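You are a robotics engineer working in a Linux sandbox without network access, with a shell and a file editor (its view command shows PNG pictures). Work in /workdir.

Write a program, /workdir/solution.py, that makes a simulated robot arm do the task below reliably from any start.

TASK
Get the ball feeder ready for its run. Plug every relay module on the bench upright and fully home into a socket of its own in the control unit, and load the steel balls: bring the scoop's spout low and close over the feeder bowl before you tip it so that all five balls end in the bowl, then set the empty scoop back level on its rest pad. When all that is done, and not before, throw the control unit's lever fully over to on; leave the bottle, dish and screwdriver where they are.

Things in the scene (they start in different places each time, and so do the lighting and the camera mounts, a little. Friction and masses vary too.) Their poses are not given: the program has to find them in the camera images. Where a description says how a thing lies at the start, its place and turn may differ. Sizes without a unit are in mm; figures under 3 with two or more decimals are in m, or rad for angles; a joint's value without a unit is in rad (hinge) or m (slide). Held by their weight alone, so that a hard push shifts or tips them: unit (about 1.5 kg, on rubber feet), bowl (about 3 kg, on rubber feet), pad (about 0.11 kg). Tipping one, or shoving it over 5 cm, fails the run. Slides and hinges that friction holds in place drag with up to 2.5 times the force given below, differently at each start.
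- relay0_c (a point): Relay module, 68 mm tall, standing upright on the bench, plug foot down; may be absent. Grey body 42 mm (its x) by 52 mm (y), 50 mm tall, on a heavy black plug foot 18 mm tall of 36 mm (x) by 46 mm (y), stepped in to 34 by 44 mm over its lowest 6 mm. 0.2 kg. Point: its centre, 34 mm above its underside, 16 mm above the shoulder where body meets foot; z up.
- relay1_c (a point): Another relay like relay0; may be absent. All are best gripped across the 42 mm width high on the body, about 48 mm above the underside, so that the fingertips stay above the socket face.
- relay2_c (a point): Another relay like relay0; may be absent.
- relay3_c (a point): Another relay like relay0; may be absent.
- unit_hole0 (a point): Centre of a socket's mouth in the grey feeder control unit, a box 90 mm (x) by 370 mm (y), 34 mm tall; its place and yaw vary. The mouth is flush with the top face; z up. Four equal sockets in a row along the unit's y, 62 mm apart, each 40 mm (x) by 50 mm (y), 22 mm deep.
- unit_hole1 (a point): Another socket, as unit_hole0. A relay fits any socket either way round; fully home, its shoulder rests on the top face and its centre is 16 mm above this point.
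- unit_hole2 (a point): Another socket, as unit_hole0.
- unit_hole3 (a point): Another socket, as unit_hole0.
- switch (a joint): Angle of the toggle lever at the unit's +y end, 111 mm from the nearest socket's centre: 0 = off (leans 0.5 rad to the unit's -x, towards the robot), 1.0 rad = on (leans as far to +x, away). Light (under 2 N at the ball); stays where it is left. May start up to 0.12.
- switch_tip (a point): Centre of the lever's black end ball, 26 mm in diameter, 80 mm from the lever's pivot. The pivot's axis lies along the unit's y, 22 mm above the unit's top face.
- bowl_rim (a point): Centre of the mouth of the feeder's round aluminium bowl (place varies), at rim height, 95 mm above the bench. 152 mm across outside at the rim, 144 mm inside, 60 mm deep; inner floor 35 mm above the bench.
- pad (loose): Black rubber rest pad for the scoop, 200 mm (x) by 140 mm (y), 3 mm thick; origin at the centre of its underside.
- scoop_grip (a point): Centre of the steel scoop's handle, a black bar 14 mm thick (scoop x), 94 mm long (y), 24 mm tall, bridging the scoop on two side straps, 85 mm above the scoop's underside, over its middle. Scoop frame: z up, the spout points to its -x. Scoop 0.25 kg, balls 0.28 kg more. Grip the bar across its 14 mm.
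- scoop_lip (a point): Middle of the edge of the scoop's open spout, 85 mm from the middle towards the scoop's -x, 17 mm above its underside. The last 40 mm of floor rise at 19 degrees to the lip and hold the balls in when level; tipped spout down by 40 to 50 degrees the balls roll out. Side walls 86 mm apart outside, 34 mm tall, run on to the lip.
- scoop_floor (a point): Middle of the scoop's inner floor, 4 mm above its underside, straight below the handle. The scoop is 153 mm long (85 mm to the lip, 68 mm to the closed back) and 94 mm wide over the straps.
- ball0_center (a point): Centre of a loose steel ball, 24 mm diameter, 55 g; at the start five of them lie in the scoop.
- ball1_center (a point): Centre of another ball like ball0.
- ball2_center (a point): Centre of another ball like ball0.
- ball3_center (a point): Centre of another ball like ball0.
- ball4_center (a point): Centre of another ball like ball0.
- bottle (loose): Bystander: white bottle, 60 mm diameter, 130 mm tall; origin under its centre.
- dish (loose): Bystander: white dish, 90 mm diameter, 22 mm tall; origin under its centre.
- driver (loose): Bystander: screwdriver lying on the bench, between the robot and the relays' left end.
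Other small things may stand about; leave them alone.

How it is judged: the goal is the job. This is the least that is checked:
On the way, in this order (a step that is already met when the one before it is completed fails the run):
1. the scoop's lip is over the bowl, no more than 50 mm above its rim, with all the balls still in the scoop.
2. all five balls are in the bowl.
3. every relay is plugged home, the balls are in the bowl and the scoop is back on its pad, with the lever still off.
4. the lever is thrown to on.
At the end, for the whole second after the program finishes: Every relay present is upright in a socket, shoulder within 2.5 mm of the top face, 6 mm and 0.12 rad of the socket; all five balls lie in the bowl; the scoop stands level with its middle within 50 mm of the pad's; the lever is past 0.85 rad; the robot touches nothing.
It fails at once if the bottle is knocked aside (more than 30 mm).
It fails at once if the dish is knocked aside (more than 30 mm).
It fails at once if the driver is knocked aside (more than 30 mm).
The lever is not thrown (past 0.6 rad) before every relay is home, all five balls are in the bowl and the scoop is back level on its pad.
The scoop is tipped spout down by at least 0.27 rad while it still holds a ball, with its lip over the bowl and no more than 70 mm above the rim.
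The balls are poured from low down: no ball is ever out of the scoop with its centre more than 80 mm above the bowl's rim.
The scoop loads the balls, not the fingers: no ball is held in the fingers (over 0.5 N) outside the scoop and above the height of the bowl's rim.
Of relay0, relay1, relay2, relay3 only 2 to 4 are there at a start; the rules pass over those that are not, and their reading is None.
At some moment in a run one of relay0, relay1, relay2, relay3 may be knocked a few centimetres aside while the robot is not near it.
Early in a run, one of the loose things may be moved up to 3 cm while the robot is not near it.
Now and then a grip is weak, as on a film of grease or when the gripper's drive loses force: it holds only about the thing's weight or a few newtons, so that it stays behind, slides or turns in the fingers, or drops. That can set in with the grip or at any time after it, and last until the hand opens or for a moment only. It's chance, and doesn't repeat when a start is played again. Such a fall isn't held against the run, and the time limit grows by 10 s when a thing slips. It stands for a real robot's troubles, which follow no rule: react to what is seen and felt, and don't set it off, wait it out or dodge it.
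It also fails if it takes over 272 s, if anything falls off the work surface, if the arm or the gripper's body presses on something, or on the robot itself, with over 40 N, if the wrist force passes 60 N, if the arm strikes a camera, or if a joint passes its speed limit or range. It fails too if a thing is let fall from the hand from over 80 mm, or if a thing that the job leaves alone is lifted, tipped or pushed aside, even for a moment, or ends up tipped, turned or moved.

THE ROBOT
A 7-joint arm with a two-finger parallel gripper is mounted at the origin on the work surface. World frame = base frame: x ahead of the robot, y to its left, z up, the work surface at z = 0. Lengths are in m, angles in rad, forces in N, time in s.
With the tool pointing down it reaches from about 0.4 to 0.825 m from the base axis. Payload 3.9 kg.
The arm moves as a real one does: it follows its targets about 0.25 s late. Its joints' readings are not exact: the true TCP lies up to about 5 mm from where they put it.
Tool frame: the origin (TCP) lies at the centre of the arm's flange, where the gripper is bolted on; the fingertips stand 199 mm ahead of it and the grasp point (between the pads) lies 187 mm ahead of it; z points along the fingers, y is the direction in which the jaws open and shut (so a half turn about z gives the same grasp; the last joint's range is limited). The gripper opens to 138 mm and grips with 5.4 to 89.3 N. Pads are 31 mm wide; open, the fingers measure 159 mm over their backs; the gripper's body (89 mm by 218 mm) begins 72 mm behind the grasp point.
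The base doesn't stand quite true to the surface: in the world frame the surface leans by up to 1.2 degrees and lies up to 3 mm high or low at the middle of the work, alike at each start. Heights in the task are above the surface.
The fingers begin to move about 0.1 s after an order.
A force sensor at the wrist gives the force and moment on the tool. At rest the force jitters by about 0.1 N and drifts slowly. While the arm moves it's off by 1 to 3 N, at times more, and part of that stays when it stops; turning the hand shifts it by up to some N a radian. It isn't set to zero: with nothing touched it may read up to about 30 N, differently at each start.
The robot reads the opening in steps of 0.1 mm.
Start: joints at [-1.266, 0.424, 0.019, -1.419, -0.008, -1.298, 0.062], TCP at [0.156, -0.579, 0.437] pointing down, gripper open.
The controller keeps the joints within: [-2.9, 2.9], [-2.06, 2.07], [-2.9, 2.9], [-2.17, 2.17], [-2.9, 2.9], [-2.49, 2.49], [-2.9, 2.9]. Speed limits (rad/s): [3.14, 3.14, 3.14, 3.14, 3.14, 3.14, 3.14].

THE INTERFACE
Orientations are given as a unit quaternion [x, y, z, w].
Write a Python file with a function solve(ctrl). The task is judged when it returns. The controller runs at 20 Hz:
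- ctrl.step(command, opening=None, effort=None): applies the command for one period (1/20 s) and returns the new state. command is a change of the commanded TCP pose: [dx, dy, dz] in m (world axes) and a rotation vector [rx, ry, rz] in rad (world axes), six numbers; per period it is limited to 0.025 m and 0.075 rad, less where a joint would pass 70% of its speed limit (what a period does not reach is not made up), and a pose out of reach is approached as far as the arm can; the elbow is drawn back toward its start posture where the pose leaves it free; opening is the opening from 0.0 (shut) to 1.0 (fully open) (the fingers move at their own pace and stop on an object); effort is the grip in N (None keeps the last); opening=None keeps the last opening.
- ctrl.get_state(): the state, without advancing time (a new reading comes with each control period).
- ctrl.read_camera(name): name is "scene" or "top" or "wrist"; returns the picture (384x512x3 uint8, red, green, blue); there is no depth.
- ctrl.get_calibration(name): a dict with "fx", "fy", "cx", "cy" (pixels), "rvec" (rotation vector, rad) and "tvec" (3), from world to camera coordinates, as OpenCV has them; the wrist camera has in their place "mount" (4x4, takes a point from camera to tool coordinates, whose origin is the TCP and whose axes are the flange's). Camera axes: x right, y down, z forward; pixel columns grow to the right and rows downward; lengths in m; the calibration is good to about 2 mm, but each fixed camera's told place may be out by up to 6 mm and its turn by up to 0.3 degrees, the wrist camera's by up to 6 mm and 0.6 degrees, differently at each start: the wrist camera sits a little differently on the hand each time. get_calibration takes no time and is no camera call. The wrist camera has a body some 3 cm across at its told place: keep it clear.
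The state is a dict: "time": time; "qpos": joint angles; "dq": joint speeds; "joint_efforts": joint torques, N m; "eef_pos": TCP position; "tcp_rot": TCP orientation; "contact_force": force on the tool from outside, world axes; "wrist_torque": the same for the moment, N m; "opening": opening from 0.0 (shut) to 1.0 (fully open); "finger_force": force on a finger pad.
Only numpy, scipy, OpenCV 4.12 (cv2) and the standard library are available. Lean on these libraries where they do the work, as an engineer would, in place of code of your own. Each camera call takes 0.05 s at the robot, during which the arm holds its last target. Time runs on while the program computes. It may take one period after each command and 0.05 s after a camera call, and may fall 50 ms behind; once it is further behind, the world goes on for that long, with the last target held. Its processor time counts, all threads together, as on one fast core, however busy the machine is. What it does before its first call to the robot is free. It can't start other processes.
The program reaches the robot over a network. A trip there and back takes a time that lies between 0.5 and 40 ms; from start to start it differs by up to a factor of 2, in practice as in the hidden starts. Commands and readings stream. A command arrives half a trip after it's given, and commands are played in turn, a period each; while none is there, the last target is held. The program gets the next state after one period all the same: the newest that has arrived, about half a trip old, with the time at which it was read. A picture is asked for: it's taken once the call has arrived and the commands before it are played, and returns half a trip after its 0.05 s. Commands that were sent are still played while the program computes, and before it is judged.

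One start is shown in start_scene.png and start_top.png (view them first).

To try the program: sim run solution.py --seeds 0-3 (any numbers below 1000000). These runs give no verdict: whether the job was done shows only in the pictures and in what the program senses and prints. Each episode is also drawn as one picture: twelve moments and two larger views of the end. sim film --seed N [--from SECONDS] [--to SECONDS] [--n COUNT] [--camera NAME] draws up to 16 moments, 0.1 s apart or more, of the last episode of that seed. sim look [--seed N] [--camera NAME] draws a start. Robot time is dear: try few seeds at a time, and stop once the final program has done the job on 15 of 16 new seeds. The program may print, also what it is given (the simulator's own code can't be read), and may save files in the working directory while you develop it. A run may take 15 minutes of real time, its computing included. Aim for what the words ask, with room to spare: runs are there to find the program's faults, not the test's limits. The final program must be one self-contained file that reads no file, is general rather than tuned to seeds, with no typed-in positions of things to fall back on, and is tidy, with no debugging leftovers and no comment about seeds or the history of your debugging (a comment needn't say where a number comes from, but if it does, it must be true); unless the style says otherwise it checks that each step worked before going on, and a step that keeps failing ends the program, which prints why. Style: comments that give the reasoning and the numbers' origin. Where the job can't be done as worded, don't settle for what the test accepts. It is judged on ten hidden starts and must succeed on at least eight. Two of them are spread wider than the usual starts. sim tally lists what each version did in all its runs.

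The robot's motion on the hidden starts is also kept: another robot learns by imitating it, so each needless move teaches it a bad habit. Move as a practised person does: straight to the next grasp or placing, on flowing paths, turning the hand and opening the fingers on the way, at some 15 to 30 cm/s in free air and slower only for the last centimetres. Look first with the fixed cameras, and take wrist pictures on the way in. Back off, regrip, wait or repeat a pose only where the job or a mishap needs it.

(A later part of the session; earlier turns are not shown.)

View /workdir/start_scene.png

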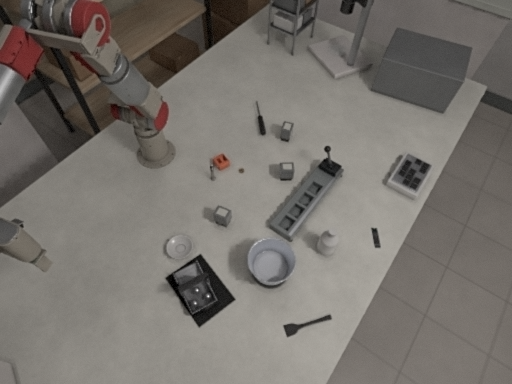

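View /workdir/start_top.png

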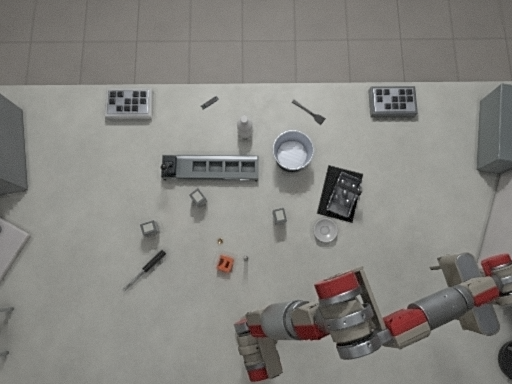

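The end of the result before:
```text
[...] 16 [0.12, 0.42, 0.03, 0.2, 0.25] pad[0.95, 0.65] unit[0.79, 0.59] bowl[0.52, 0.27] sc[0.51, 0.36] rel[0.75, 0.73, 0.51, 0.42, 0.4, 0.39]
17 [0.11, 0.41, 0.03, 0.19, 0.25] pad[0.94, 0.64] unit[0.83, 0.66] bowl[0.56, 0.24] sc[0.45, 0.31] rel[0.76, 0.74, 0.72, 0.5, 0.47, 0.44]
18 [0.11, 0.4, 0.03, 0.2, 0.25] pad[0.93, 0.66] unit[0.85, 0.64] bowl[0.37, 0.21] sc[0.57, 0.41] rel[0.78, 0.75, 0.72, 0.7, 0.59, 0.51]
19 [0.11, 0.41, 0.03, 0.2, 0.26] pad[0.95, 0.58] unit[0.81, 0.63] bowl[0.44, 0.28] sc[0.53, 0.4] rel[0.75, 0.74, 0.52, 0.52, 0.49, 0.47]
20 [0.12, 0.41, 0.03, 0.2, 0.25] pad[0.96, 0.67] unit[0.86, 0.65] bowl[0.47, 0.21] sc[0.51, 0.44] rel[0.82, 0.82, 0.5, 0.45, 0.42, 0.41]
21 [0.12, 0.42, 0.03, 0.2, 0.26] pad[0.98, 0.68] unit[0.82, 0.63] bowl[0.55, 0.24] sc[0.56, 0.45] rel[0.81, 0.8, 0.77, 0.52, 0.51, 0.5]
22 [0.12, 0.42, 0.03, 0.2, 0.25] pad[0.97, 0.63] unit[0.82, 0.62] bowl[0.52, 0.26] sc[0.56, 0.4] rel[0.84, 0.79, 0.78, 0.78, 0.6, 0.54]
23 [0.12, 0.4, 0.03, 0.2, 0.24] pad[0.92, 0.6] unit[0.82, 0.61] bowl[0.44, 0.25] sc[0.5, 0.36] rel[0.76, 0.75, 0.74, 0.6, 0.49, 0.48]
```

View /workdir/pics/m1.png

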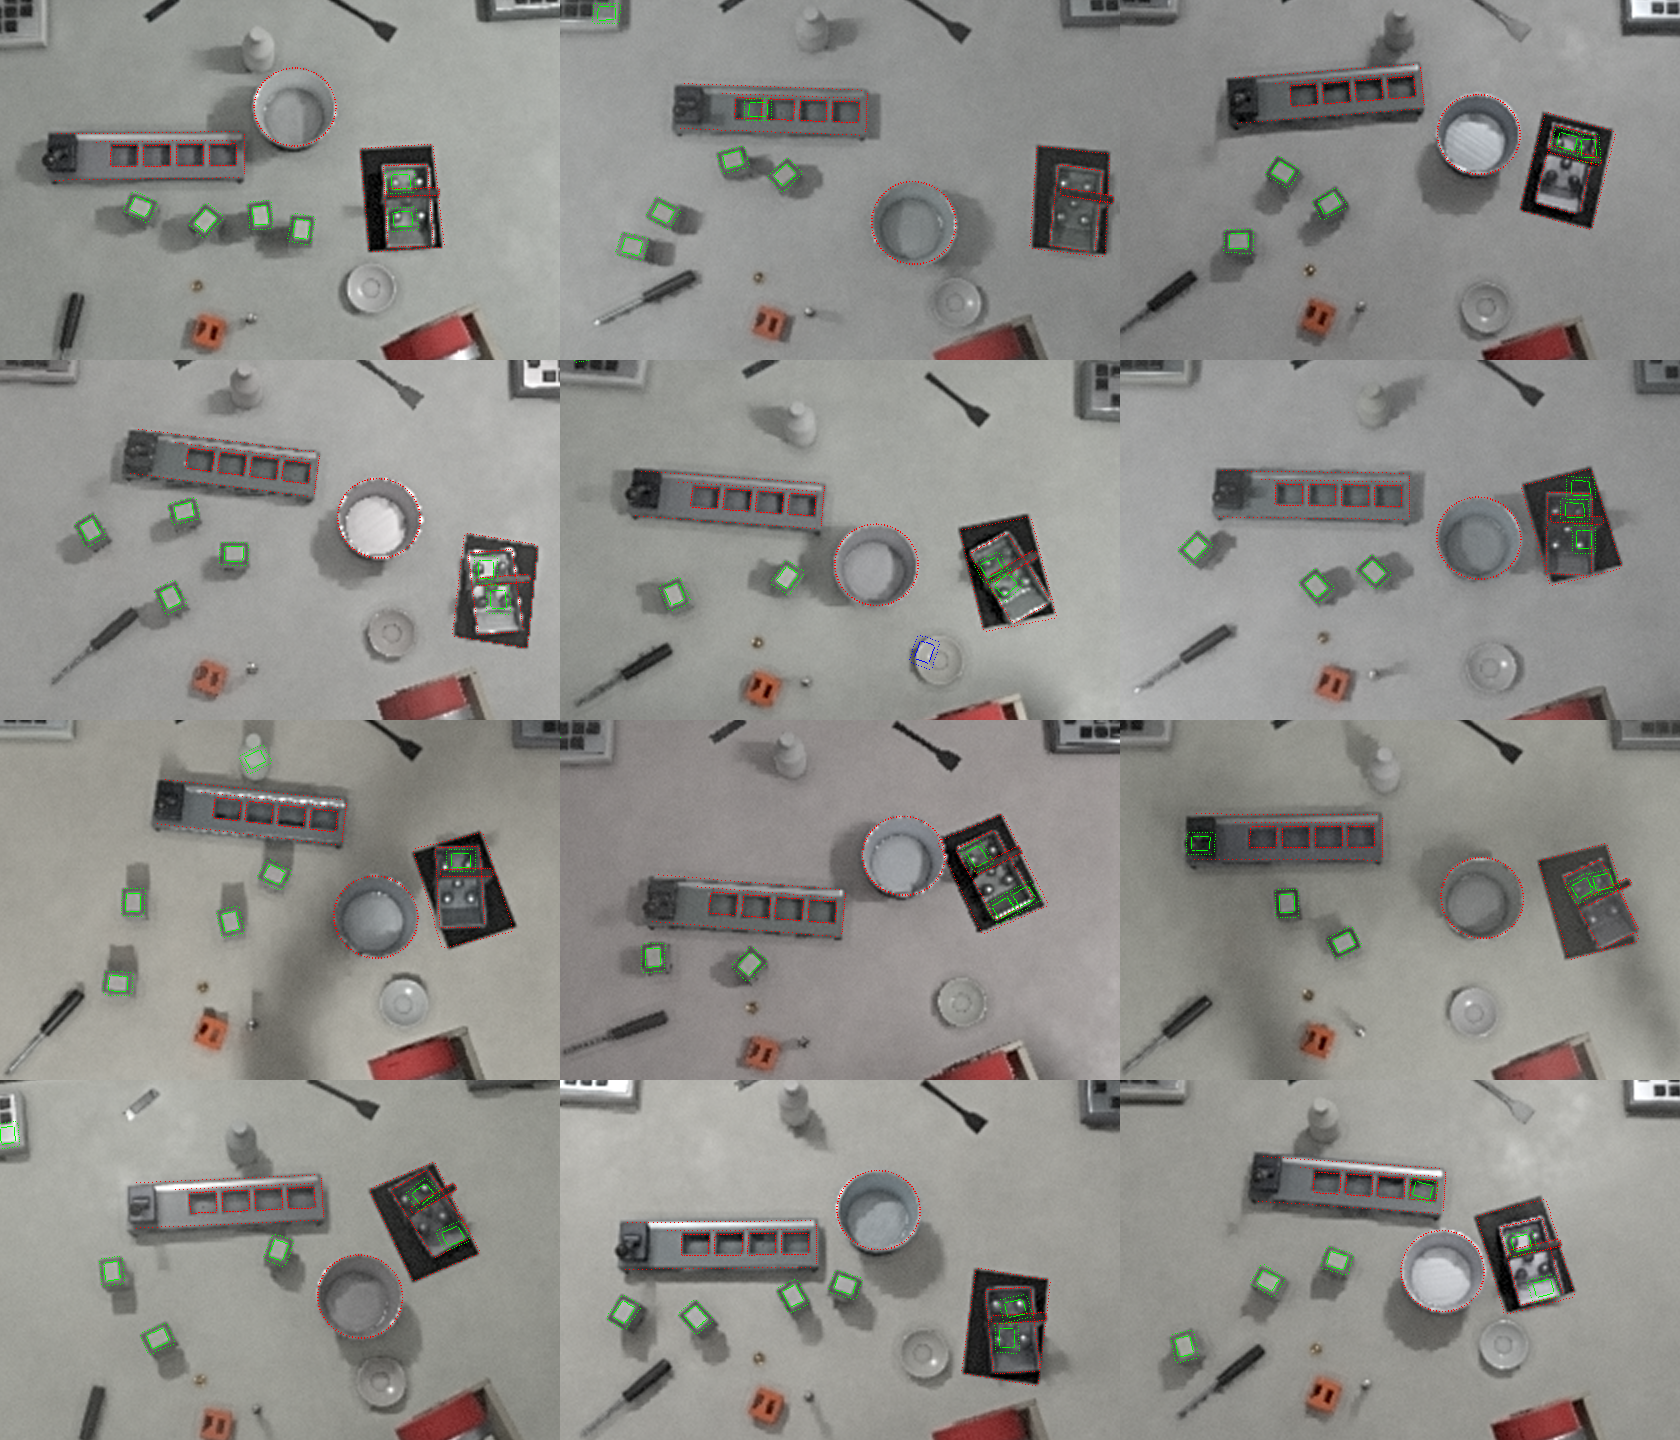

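```bash
cd /workdir; cat > dev/p2.py <<'E'


# ---------------------------------------------------------------- the arm

PERIOD = 0.05
GRASP = 0.187       # flange to grasp point
TIP = 0.012         # grasp point to fingertips
STROKE = 0.138      # the jaws' full opening
SPEED = 0.26        # m/s in free air
TURN_SPEED = 1.25   # rad/s; the controller allows 1.5
RAMP = 0.45         # s to reach full speed
WRIST_RANGE = 2.65  # of the last joint's 2.9 rad
PICTURE_AGE = 0.04
X, Y, Z, YAW, ROLL, LEAN = range(6)


def hand_pose(q):
    """The flange's pose for q: the grasp point, the yaw of the hand pointing down, then its roll about
    its own x and its lean about the jaws' axis."""
    T = np.eye(4)
    T[:3, :3] = Rotation.from_euler("ZXY", [q[YAW], np.pi + q[ROLL], q[LEAN]]).as_matrix()
    T[:3, 3] = q[:3] - GRASP * T[:3, 2]
    return T


def hand_coordinates(T, near_yaw):
    """The inverse of hand_pose, with the yaw counted on from near_yaw."""
    yaw, roll, lean = Rotation.from_matrix(T[:3, :3] @ np.eye(3) * [1, 1, 1]).as_euler("ZYX")[0], 0, 0
    yaw, roll, lean = Rotation.from_matrix(T[:3, :3] * [1, -1, -1]).as_euler("ZXY")
    return np.r_[T[:3, 3] + GRASP * T[:3, 2], near_yaw + wrap(yaw - near_yaw), roll, -lean]


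def upright(point, yaw):
    return np.r_[point, yaw, 0, 0]


def duration(change, speed=SPEED, ramp=RAMP):
    cruise = max(np.linalg.norm(change[:3]) / speed, np.linalg.norm(change[3:]) / TURN_SPEED)
    return max(cruise + ramp if cruise > ramp else 2 * np.sqrt(cruise * ramp), 0.25)


class Stroke:
    """A change of the hand's coordinates that speeds up and slows down smoothly. The arm plays the sum of
    its strokes, so overlapping ones round off corners and a correction needs no stop."""

    def __init__(self, change, seconds, start=0.0, ramp=RAMP, path=None):
        self.change, self.seconds, self.start = np.array(change, float), seconds, start
        self.path = path or (lambda share: share * self.change)
        self.times = np.linspace(0, seconds, 61)
        middles = (self.times[1:] + self.times[:-1]) / 2
        rising = np.minimum(middles, seconds - middles) / min(ramp, seconds / 2)
        speed = np.sin(np.pi / 2 * np.minimum(rising, 1)) ** 2
        self.shares = np.r_[0, np.cumsum(speed)] / speed.sum()

    @property
    def end(self):
        return self.start + self.seconds

    def at(self, time):
        return self.path(np.interp(time - self.start, self.times, self.shares))

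    def reaches(self, share):
        """The time from its start until the stroke has done this share."""
        return np.interp(share, self.shares, self.times)


class Arm:
    def __init__(self, ctrl):
        self.ctrl = ctrl
        self.strokes, self.clock = [], 0.0
        self.opening, self.effort = STROKE, None
        self.history = []
        self.watch = None
        self.sense(ctrl.get_state())
        self.command = self.base = self.q.copy()

    def sense(self, state):
        self.state = state
        T = np.eye(4)
        T[:3, :3] = Rotation.from_quat(state["tcp_rot"]).as_matrix()
        T[:3, 3] = state["eef_pos"]
        self.q = hand_coordinates(T, self.q[YAW] if self.history else 0.0)
        self.gap = state["opening"] * STROKE
        self.force = np.array(state["contact_force"])
        if not self.history or state["time"] > self.history[-1][0]:
            self.history = self.history[-9:] + [(state["time"], self.q, self.force)]

    def pose_at(self, time):
        times, qs, _ = zip(*self.history)
        return hand_pose(np.array([np.interp(time, times, column) for column in zip(*qs)]))

    def mean_force(self, periods=4):
        return np.mean([force for _, _, force in self.history[-periods:]], axis=0)

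    @property
    def goal(self):
        return self.base + sum(s.change for s in self.strokes)

    @property
    def remaining(self):
        return max([s.end - self.clock for s in self.strokes], default=0.0)

    def add(self, stroke, delay=0.0):
        stroke.start = self.clock + max(delay, 0.0)
        self.strokes.append(stroke)
        return stroke

    def move(self, goal, speed=SPEED, delay=0.0, ramp=RAMP):
        change = goal - self.goal
        return self.add(Stroke(change, duration(change, speed, ramp), ramp=ramp), delay)

    def lift(self, rise, speed=SPEED, delay=0.0, ramp=RAMP):
        return self.move(self.goal + [0, 0, rise, 0, 0, 0], speed, delay, ramp)

    def hop(self, goal, clear, speed=SPEED, ramp=RAMP, slack=0.003):
        """Up, across and down in one arch. Below the height `clear` the grasp point keeps within `slack`
        of straight above its start or its goal. Returns the stroke across."""
        start = self.goal
        top = max(start[Z], goal[Z], clear + 0.015)
        change = goal - start
        change[Z] = 0
        across = Stroke(change, duration(change, speed, ramp), ramp=ramp)
        # A turn of the hand sweeps the fingers' corners, some 40 mm off its axis.
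        share = min(slack / (np.linalg.norm(change[:2]) + 0.04 * np.linalg.norm(change[3:]) + 1e-9), 1)
        up = self.lift(top - start[Z], speed, ramp=ramp)
        wait = 0.0
        if start[Z] < clear:
            wait = up.reaches((clear - start[Z]) / (top - start[Z])) - across.reaches(share)
        self.add(across, wait)
        change = np.array([0, 0, goal[Z] - top, 0, 0, 0])
        down = Stroke(change, duration(change, speed, ramp), ramp=ramp)
        wait = across.end - self.clock - down.seconds
        if goal[Z] < clear:
            wait = (across.start - self.clock + across.reaches(1 - share)
                    - down.reaches((top - clear) / (top - goal[Z])))
        self.add(down, max(wait, up.end - self.clock))
        return across

    def step(self):
        self.clock += PERIOD
        self.base = self.base + sum(s.change for s in self.strokes if s.end <= self.clock)
        self.strokes = [s for s in self.strokes if s.end > self.clock]
        change = self.base + sum(s.at(self.clock) for s in self.strokes) - self.command
        # What the controller cuts off is lost, so stay inside its limits and make up the rest later.
        change /= max(1, np.linalg.norm(change[:3]) / 0.02, np.linalg.norm(change[3:]) / 0.072)
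        old, new = hand_pose(self.command), hand_pose(self.command + change)
        self.command = self.command + change
        turn = Rotation.from_matrix(new[:3, :3] @ old[:3, :3].T).as_rotvec()
        self.sense(self.ctrl.step(np.r_[new[:3, 3] - old[:3, 3], turn],
                                  opening=self.opening / STROKE, effort=self.effort))
        if self.watch:
            self.watch()

    def run(self, until=None, linger=0.0):
        """Play the strokes and `linger` seconds more, or until the condition holds; says whether it did."""
        end = self.clock + self.remaining + linger
        while not (until and until()):
            if self.clock >= end - 1e-6:
                return False
            self.step()
        return True

    def arrive(self, within, linger=1.0):
        """Play on until the hand, which lags its command, is this near the goal."""
        return self.run(lambda: np.linalg.norm((self.q - self.goal) * [1, 1, 1, 0.05, 0.05, 0.05]) < within,
                        linger)

    def halt(self, at):
        """Drop the plan and hold the hand at these coordinates."""
        self.strokes, self.base = [], at.copy()

    def jaws(self, opening, effort=None):
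        self.opening, self.effort = opening, effort
E
python3 - <<'E'
import re
s=open('/workdir/dev/p2.py').read()
s=re.sub(r'    yaw, roll, lean = Rotation.from_matrix\(T\[:3, :3\] @ np.eye.*\n','',s)
open('/workdir/dev/p2.py','w').write(s)
E
cat > dev/p3.py <<'E'


# ---------------------------------------------------------------- the job

RELAY_GRIP = 0.054
SOCKET_FLOOR = 0.016
BAR_GRIP = 0.080
RIM = 0.095


def box(T, low, high):
    return T, np.array(low) * MM, np.array(high) * MM


def relay_box(T):
    return box(T, (-22.5, -27.5, 0), (22.5, 27.5, 69))


def distance_to_path(point, a, b):
    along = np.clip((point - a) @ (b - a) / ((b - a) @ (b - a) + 1e-9), 0, 1)
    return np.linalg.norm(point - a - along * (b - a))


def wrist_angle(q):
    return np.arctan2(q[Y], q[X]) - q[YAW] + 0.09


def grips(point, yaw):
    options = [upright(point, yaw + k * np.pi) for k in range(-3, 4)]
    return [q for q in options if abs(wrist_angle(q)) < WRIST_RANGE]


class Job:
    def __init__(self, ctrl):
        self.ctrl = ctrl
        self.calibration = {name: ctrl.get_calibration(name) for name in ("top", "scene", "wrist")}
        self.plugged = {}
        self.survey()
        self.calibrate_wrist()
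        self.arm = Arm(ctrl)

    def say(self, *a):
        print("%.2f" % self.ctrl.get_state()["time"], *[np.round(x, 4) if not isinstance(x, str) else x for x in a])

    def fixed_views(self):
        return [View(self.ctrl.read_camera(name), self.calibration[name], fixed_camera(self.calibration[name]))
                for name in ("top", "scene")]

    def calibrate_wrist(self):
        c = self.calibration["wrist"]
        mount = np.array(c["mount"])
        view = View(self.ctrl.read_camera("wrist"), c, mount)
        # turns are about the camera
        pivot = pose(mount[:3, 3])
        outline = Outline((HAND.points - mount[:3, 3], HAND.along, HAND.across, HAND.kind))
        hand, support = fit(view, outline, pivot, [0.003] * 3 + [0.005] * 3, (32, 14, 8, 4, 2, 2, 1.5))
        self.mount = pivot @ np.linalg.inv(hand) @ mount
        self.say("mount", (self.mount - mount)[:3, 3], support)

    def survey(self):
        views = self.fixed_views()

        def search(outline, yaws, cell, centre=(0.55, -0.05), half=(0.32, 0.6), z=0.0):
            top, scene = (Search(v, outline, centre, half, z, np.radians(yaws), cell) for v in views)
            return top.confirm(scene, 0.012)

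        def locate(name, outline, found, least):
            T, score = found.peaks()[0]
            if score < least:
                raise Failure(f"the fixed cameras do not show the {name}")
            return fit(views[0], outline, T, [0.004, 0.004, 0, 0, 0, 0.05], (2, 1.5))[0]

        self.pad = locate("pad", PAD, search(PAD, np.arange(-90, 90, 7.5), 0.006), 0.6)
        self.unit = locate("unit", UNIT, search(UNIT, np.arange(-45, 46, 3), 0.005), 0.6)
        self.bowl = locate("bowl", BOWL, search(BOWL, [0], 0.003), 0.25)
        self.scoop = locate("scoop", SCOOP, search(SCOOP, np.arange(-70, 71, 4), 0.0025, self.pad[:2, 3], 0.06, 0.003), 0.3)
        self.loose = []
        for T, score in search(RELAY, np.arange(-90, 90, 15), 0.003).peaks(12):
            on_pad = (abs(apply(np.linalg.inv(self.pad), T[:3, 3])[:2]) < [0.12, 0.09]).all()
            on_unit = (abs(apply(np.linalg.inv(self.unit), T[:3, 3])[:2] - [0, 0.052]) < [0.055, 0.195]).all()
            if score > 0.58 and not on_pad and not on_unit and apart(T, self.bowl) > 0.09 and np.hypot(*T[:2, 3]) < 0.83:
                self.loose.append(fit(views[0], RELAY, T, [0.003, 0.003, 0, 0, 0, 0.15], (1.5, 1.5))[0])
        self.say("survey", *[np.r_[T[:2, 3], yaw_of(T)] for T in [self.pad, self.scoop, self.bowl, self.unit] + self.loose])

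    def look(self):
        arm = self.arm
        picture = self.ctrl.read_camera("wrist")
        arm.sense(self.ctrl.get_state())
        hand = arm.pose_at(arm.state["time"] - PICTURE_AGE)
        half = arm.gap / 2 / MM
        blocks = [box(hand, (-60, -110, 50), (28, 110, 96))]
        for s in (-1, 1):
            y = sorted((s * (half - 1), s * (half + 14)))
            blocks.append(box(hand, (-16, y[0], 95), (16, y[1], 200)))
            y = sorted((s * half, s * (half + 55)))
            blocks.append(box(hand, (-22, y[0], 95), (22, y[1], 117)))
        view = View(picture, self.calibration["wrist"], hand @ self.mount, blocks)
        view.hand = hand
        return view

    def find(self, view, outline, guess, half, turn, cell=0.002, step=4, dz=0.008):
        yaws = yaw_of(guess) + np.radians(np.arange(-turn, turn + 1, step))
        T, score = Search(view, outline, guess[:2, 3], half, guess[2, 3], yaws, cell).peaks()[0]
        T, support = fit(view, outline, T, [0.004, 0.004, dz, 0, 0, 0.05])
        return T, score, support

    def load_balls(self):
        arm = self.arm
        yaw = yaw_of(self.scoop) - np.pi / 2
        arm.jaws(0.06, 60)
        arm.hop(upright(self.scoop[:3, 3] + [0, 0, 0.16], yaw), 0.14)
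        arm.run()
        view = self.look()
        rough = self.scoop
        self.scoop, score, support = self.find(view, SCOOP, rough, 0.04, 8)
        self.say("scoop", self.scoop[:3, 3] - rough[:3, 3], yaw_of(self.scoop) - yaw_of(rough), score, support)
        shift = pose(self.scoop[:3, 3] - rough[:3, 3])
        self.bowl, self.unit, self.pad = shift @ self.bowl, shift @ self.unit, shift @ self.pad
        self.loose = [shift @ T for T in self.loose]
        pad, support = fit(view, PAD, self.pad, [0.005, 0.005, 0.001, 0, 0, 0.03], (10, 5, 2, 2))
        self.say("pad", pad[:3, 3] - self.pad[:3, 3], support)
        self.pad = pad
        grip = upright(self.scoop[:3, 3] + [0, 0, BAR_GRIP], yaw_of(self.scoop) - np.pi / 2)
        arm.hop(grip, self.scoop[2, 3] + 0.12, 0.15)
        arm.arrive(0.002)
        view = self.look()
        T, support = fit(view, SCOOP, self.scoop, [0.004, 0.004, 0.004, 0, 0, 0.03])
        self.say("scoop at rest", T[:3, 3] - self.scoop[:3, 3], yaw_of(T) - yaw_of(self.scoop), support)
        arm.jaws(0, 60)
        arm.run(lambda: arm.state["finger_force"] > 40, 1.5)
        self.say("grip", arm.gap, arm.state["finger_force"])
        held = np.linalg.inv(hand_pose(grip)) @ self.scoop
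        centre = self.bowl[:3, 3]
        azimuth = np.arctan2(centre[1], centre[0])
        heading = np.clip(np.arctan2(*(self.scoop[:2, 3] - centre[:2])[::-1]), azimuth - 0.95, azimuth - 0.6)

        def pouring(tilt, height, back):
            lip = nudged(pose(centre + [0, 0, RIM + height], heading) @ pose((back, 0, 0)), [0, 0, 0, 0, -tilt, 0])
            return hand_coordinates(lip @ pose((0.085, 0, -0.017)) @ np.linalg.inv(held), heading - np.pi / 2)

        level = pouring(0, 0.032, 0.018)
        arm.hop(level, level[Z] - 0.015, 0.18, 0.6, 0.01)
        arm.run()
        view = self.look()
        T, support = fit(view, BOWL, self.bowl, [0.006, 0.006, 0.003, 0, 0, 0], (10, 5, 2, 2))
        self.say("bowl", T[:3, 3] - self.bowl[:3, 3], support)

        def tipping(share):
            return pouring(0.84 * share, 0.032 - 0.024 * share, 0.018) - level

        arm.add(Stroke(tipping(1), 2.2, path=tipping), 0.1)
        arm.run(linger=0.8)
        self.look()
        arm.add(Stroke(-tipping(1), 1.3, path=lambda share: tipping(1 - share) - tipping(1)))
        arm.run(lambda: arm.remaining < 0.4)
        self.look()
        rest = pose(self.pad[:3, 3] * [1, 1, 0] + [0, 0, self.scoop[2, 3]], yaw_of(self.pad))
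        goal = hand_coordinates(rest @ np.linalg.inv(held), yaw)
        arm.hop(goal + [0, 0, 0.008, 0, 0, 0], level[Z] - 0.015, slack=0.01)
        arm.run(lambda: arm.remaining < 0.25)
        arm.lift(-0.010, 0.03, ramp=0.2)
        arm.arrive(0.0025)
        self.say("set", arm.q - arm.goal, arm.force)
        arm.jaws(0.064)
        arm.run(lambda: arm.gap > 0.03, 1)
        self.clear = self.scoop[2, 3] + 0.097 + TIP + 0.01

    def lever_ball(self, angle=0.0):
        return apply(self.unit, [0.08 * np.sin(angle - 0.5), 0.204, 0.056 + 0.08 * np.cos(angle - 0.5)])

    def headroom(self, a, b, radius):
        things = [(self.bowl[:2, 3], 0.076, RIM), (self.lever_ball()[:2], 0.02, 0.143)]
        return self.unit[2, 3] + max([0.084] + [top for at, size, top in things
                                                if distance_to_path(at, a[:2], b[:2]) < radius + size + 0.015])

    def seat(self, socket):
        return self.unit @ pose((0, SOCKET_Y[socket], SOCKET_FLOOR))

    def plan(self):
        arm = self.arm
        free = [s for s in range(4) if s not in self.plugged]
        options = []
        for i, T in enumerate(self.loose):
            for pick in grips(T[:3, 3], yaw_of(T) + np.pi / 2):
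                for socket in {free[0], free[-1]}:
                    for place in grips(self.seat(socket)[:3, 3], yaw_of(self.unit) + np.pi / 2):
                        cost = duration((pick - arm.goal) * [1, 1, 0, 1, 0, 0]) + duration(place - pick)
                        ahead = socket + (-1 if np.sin(place[YAW] - yaw_of(self.unit)) > 0 else 1)
                        options.append((cost + (ahead in self.plugged) + 4 * T[1, 3], i, pick, socket, place))
        return min(options, key=lambda o: o[0])[1:]

    def plug_one(self):
        arm = self.arm
        i, pick, socket, place = self.plan()
        rough = self.loose.pop(i)
        clear = max(self.clear, self.headroom(arm.goal, pick, 0.05) + TIP + 0.008)
        arm.hop(upright(np.r_[pick[:2], rough[2, 3] + 0.125], pick[YAW]), clear)
        arm.run(lambda: arm.q[Z] > self.clear)
        arm.jaws(0.066)
        arm.run(linger=0.1)
        view = self.look()
        T, score, support = self.find(view, RELAY, rough, 0.05, 90, 0.002, 10)
        self.say("relay", T[:3, 3] - rough[:3, 3], wrap(yaw_of(T) - yaw_of(rough), np.pi), score, support, "z", T[2, 3])
        grip = upright(T[:3, 3] + [0, 0, RELAY_GRIP], pick[YAW] + wrap(yaw_of(T) + np.pi / 2 - pick[YAW], np.pi))
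        arm.hop(grip, T[2, 3] + 0.068 + TIP + 0.008, 0.15)
        arm.arrive(0.003)
        view = self.look()
        T2, support = fit(view, RELAY, T, [0.004, 0.004, 0.004, 0, 0, 0.03])
        self.say("relay at rest", T2[:3, 3] - T[:3, 3], yaw_of(T2) - yaw_of(T), support)
        arm.jaws(0, 40)
        arm.run(lambda: arm.state["finger_force"] > 25, 1.5)
        self.say("grip", arm.gap, arm.state["finger_force"])
        held = np.linalg.inv(hand_pose(grip)) @ pose(T[:3, 3], grip[YAW] - np.pi / 2)
        clear = self.headroom(grip, place, 0.036) + RELAY_GRIP + 0.003
        arm.hop(upright(np.r_[place[:2], self.unit[2, 3] + 0.1 + RELAY_GRIP], place[YAW]), clear)
        arm.run(linger=0.1)

        def aim(first):
            nonlocal held
            view = self.look()
            T, support = fit(view, RELAY, view.hand @ held, [0.001, 0.003, 0.003, 0, 0, 0.01])
            held = np.linalg.inv(view.hand) @ T
            self.say("held", held[:3, 3], yaw_of(held), support)
            view.blocks += [relay_box(T)] + [relay_box(self.seat(s)) for s in self.plugged]
            old = self.seat(socket)
            if first and not self.plugged:
                self.unit, score, support = self.find(view, UNIT, self.unit, 0.02, 2, 0.002, 2)
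            else:
                self.unit, support = fit(view, UNIT, self.unit, [0.003, 0.003, 0.003, 0, 0, 0.01], (5, 3, 2, 2))
            self.say("unit", self.seat(socket)[:3, 3] - old[:3, 3], yaw_of(self.unit) - yaw_of(old), support, "z", self.unit[2, 3])
            seat = self.seat(socket)
            seat = pose(seat[:3, 3], place[YAW] - np.pi / 2 + wrap(yaw_of(seat) - place[YAW] + np.pi / 2, np.pi))
            return hand_coordinates(seat @ np.linalg.inv(held), place[YAW])

        home = aim(True)
        arm.hop(home + [0, 0, 0.026, 0, 0, 0], home[Z] + 0.07, 0.12)
        arm.run(linger=0.1)
        home = aim(False)
        arm.move(np.r_[home[:2], arm.goal[Z], home[3:]])
        zero = arm.mean_force(2)
        arm.lift(home[Z] - 0.002 - arm.goal[Z], 0.035, ramp=0.25)
        hit = arm.run(lambda: arm.force[2] - zero[2] > 7, 0.5)
        self.say("home", hit, arm.q - home, arm.force - zero)
        arm.halt(np.r_[arm.goal[:2], arm.q[Z], arm.goal[3:]])
        arm.jaws(0.06)
        arm.run(lambda: arm.gap > 0.05, 1)
        self.plugged[socket] = True
        self.clear = self.unit[2, 3] + 0.084 + TIP + 0.008

    def throw_lever(self):
        arm = self.arm
        ball = self.lever_ball()
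        q = min(grips(ball + [0, 0, 0.05], yaw_of(self.unit) + np.pi / 2), key=lambda q: abs(q[YAW] - arm.goal[YAW]))
        arm.hop(q, q[Z] - 0.015, slack=0.02)
        arm.run(lambda: arm.q[Z] > self.clear)
        arm.jaws(0.044)
        arm.run(linger=0.1)
        self.look()
        ahead = self.unit[:3, 0] * (0.022 - 0.013)
        arm.move(upright(ball + [0, 0, 0.002], q[YAW]), 0.12)
        arm.run()
        self.look()

        def swing(share):
            return np.r_[self.lever_ball(share) - ball + ahead * min(1, share * 5), 0, 0, 0]
        arm.add(Stroke(swing(1), 1.6, path=swing))
        arm.run(linger=0.5)
        self.look()
        arm.lift(0.06)
        arm.run(linger=0.4)
        self.look()


def solve(ctrl):
    cv2.setNumThreads(1)
    try:
        job = Job(ctrl)
        job.load_balls()
        while job.loose:
            job.plug_one()
        job.throw_lever()
    except Failure as failure:
        print("Stopped:", failure)
E
cat > dev/rec.py <<'E'


_solve = solve
def solve(ctrl):
    import pickle, traceback, os
    log = []; pics = []
    class W:
        def get_state(s): return ctrl.get_state()
        def get_calibration(s, n): return ctrl.get_calibration(n)
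        def step(s, c, opening=None, effort=None):
            r = ctrl.step(c, opening=opening, effort=effort); log.append((np.array(c), opening, effort, r)); return r
        def read_camera(s, n):
            a = ctrl.get_state(); im = ctrl.read_camera(n); pics.append((n, im, a, ctrl.get_state())); return im
    fits = []
    global fit
    f0 = fit
    def fit(view, outline, guess, sigma, *a, **k):
        r = f0(view, outline, guess, sigma, *a, **k)
        fits.append(dict(pic=len(pics)-1, name=next((n for n, v in globals().items() if v is outline), None), P=view.P, eye=view.eye, blocks=list(view.blocks), guess=guess, T=r[0], support=r[1], hand=getattr(view,'hand',None), outline=(outline.points,outline.along,outline.across,outline.kind), sigma=sigma, args=a))
        return r
    try: _solve(W())
    except Exception: traceback.print_exc(); print(traceback.format_exc())
    finally:
        fit = f0
        pickle.dump(dict(log=log, pics=pics, fits=fits, cal={n: ctrl.get_calibration(n) for n in ('top', 'scene', 'wrist')}), open('/workdir/data/r_%s.pkl' % SEED, 'wb'))
E
cat > dev/go.sh <<'E'
#!/bin/bash
cd /workdir; cat dev/p1.py dev/p2.py dev/p3.py > solution.py
for s in "$@"; do (cat solution.py dev/rec.py; echo "SEED=$s") > dev/run_$s.py; sim run dev/run_$s.py --seeds $s > data/o_$s.txt 2>&1; rm dev/run_$s.py; [ -z "$Q" ] && cat data/o_$s.txt; done; true
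E
chmod +x dev/go.sh; cat dev/p1.py dev/p2.py dev/p3.py > solution.py; python3 -c "
from solution import *
q=np.array([.5,.1,.1,-2,.7,.2]);print(hand_coordinates(hand_pose(q),-2))"; time dev/go.sh 0
```

```text
[ 0.5  0.1  0.1 -2.   0.7  0.2]
seed 0: ran (26.67 s, 1.12 s of it while the program computed)
  peaks (forces smoothed over 0.04 s; joint_speed as a share of its limit): {'wrist_N': 35.77, 'joint_speed': 0.45}
  printed:
    Traceback (most recent call last):
      File "/workdir/dev/run_0.py", line 747, in solve
        try: _solve(W())
             ~~~~~~^^^^^
      File "/workdir/dev/run_0.py", line 723, in solve
        job.plug_one()
        ~~~~~~~~~~~~^^
      File "/workdir/dev/run_0.py", line 686, in plug_one
        self.say("home", hit, arm.q - home, arm.force - zero)
        ~~~~~~~~^^^^^^^^^^^^^^^^^^^^^^^^^^^^^^^^^^^^^^^^^^^^^
      File "/workdir/dev/run_0.py", line 486, in say
        print("%.2f" % self.ctrl.get_state()["time"], *[np.round(x, 4) if not isinstance(x, str) else x for x in a])
                                                        ~~~~~~~~^^^^^^
    numpy._core._exceptions._UFuncOutputCastingError: Cannot cast ufunc 'multiply' output from dtype('float64') to dtype('bool') with casting rule 'same_kind'
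    1.27 survey [ 0.488  -0.4132 -0.1932] [ 0.4934 -0.4271 -0.3938] [ 0.6374 -0.2329  0.    ] [ 0.5676  0.1012 -0.1041] [ 0.5062 -0.0816 -1.5028] [0.3342 0.3682 0.0797] [0.4246 0.1918 0.8731]
    1.34 mount [ 0.0031 -0.0018  0.0009] 1.0
    3.27 scoop [ 0.0036 -0.001  -0.0011] 0.0114 0.6756 0.7314
    3.27 pad [-0.0007  0.0023 -0.0016] 0.9674
    5.59 scoop at rest [-0.0008 -0.0003 -0.0007] 0.0006 0.7214
    5.94 grip 0.0138 59.9113
    8.27 bowl [-0.0038  0.0027  0.0029] 0.3707
    15.48 set [-0.0073 -0.0015  0.003  -0.0095 -0.0056 -0.0003] [  6.5834  15.391  -12.0619]
    18.12 relay [-0.0089  0.0029 -0.0012] 0.0464 0.8772 0.8111 z -0.0024
    20.39 relay at rest [ 0.0009 -0.0011  0.0011] -0.0062 0.8333
    20.69 grip 0.0421 39.787
    22.92 held [-0.0017  0.0006  0.2424] 1.5675 0.5077
    22.92 unit [-0.0096  0.0239  0.01  ] 0.0036 0.5446 z 0.0088
    24.49 held [-0.0018  0.0006  0.2429] 1.5652 0.5538
    24.49 unit [0. 0. 0.] 0.0 0.0 z 0.0088
    Traceback (most recent call last):
      File "/workdir/dev/run_0.py", line 747, in solve
        try: _solve(W())
             ~~~~~~^^^^^
      File "/workdir/dev/run_0.py", line 723, in solve
        job.plug_one()
        ~~~~~~~~~~~~^^
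      File "/workdir/dev/run_0.py", line 686, in plug_one
        self.say("home", hit, arm.q - home, arm.force - zero)
        ~~~~~~~~^^^^^^^^^^^^^^^^^^^^^^^^^^^^^^^^^^^^^^^^^^^^^
      File "/workdir/dev/run_0.py", line 486, in say
        print("%.2f" % self.ctrl.get_state()["time"], *[np.round(x, 4) if not isinstance(x, str) else x for x in a])
                                                        ~~~~~~~~^^^^^^
    numpy._core._exceptions._UFuncOutputCastingError: Cannot cast ufunc 'multiply' output from dtype('float64') to dtype('bool') with casting rule 'same_kind'
seed 0 drawn, picture: /workdir/pics/film_28_0.png
1 run

real	0m28.583s
user	0m0.032s
sys	0m0.008s
```

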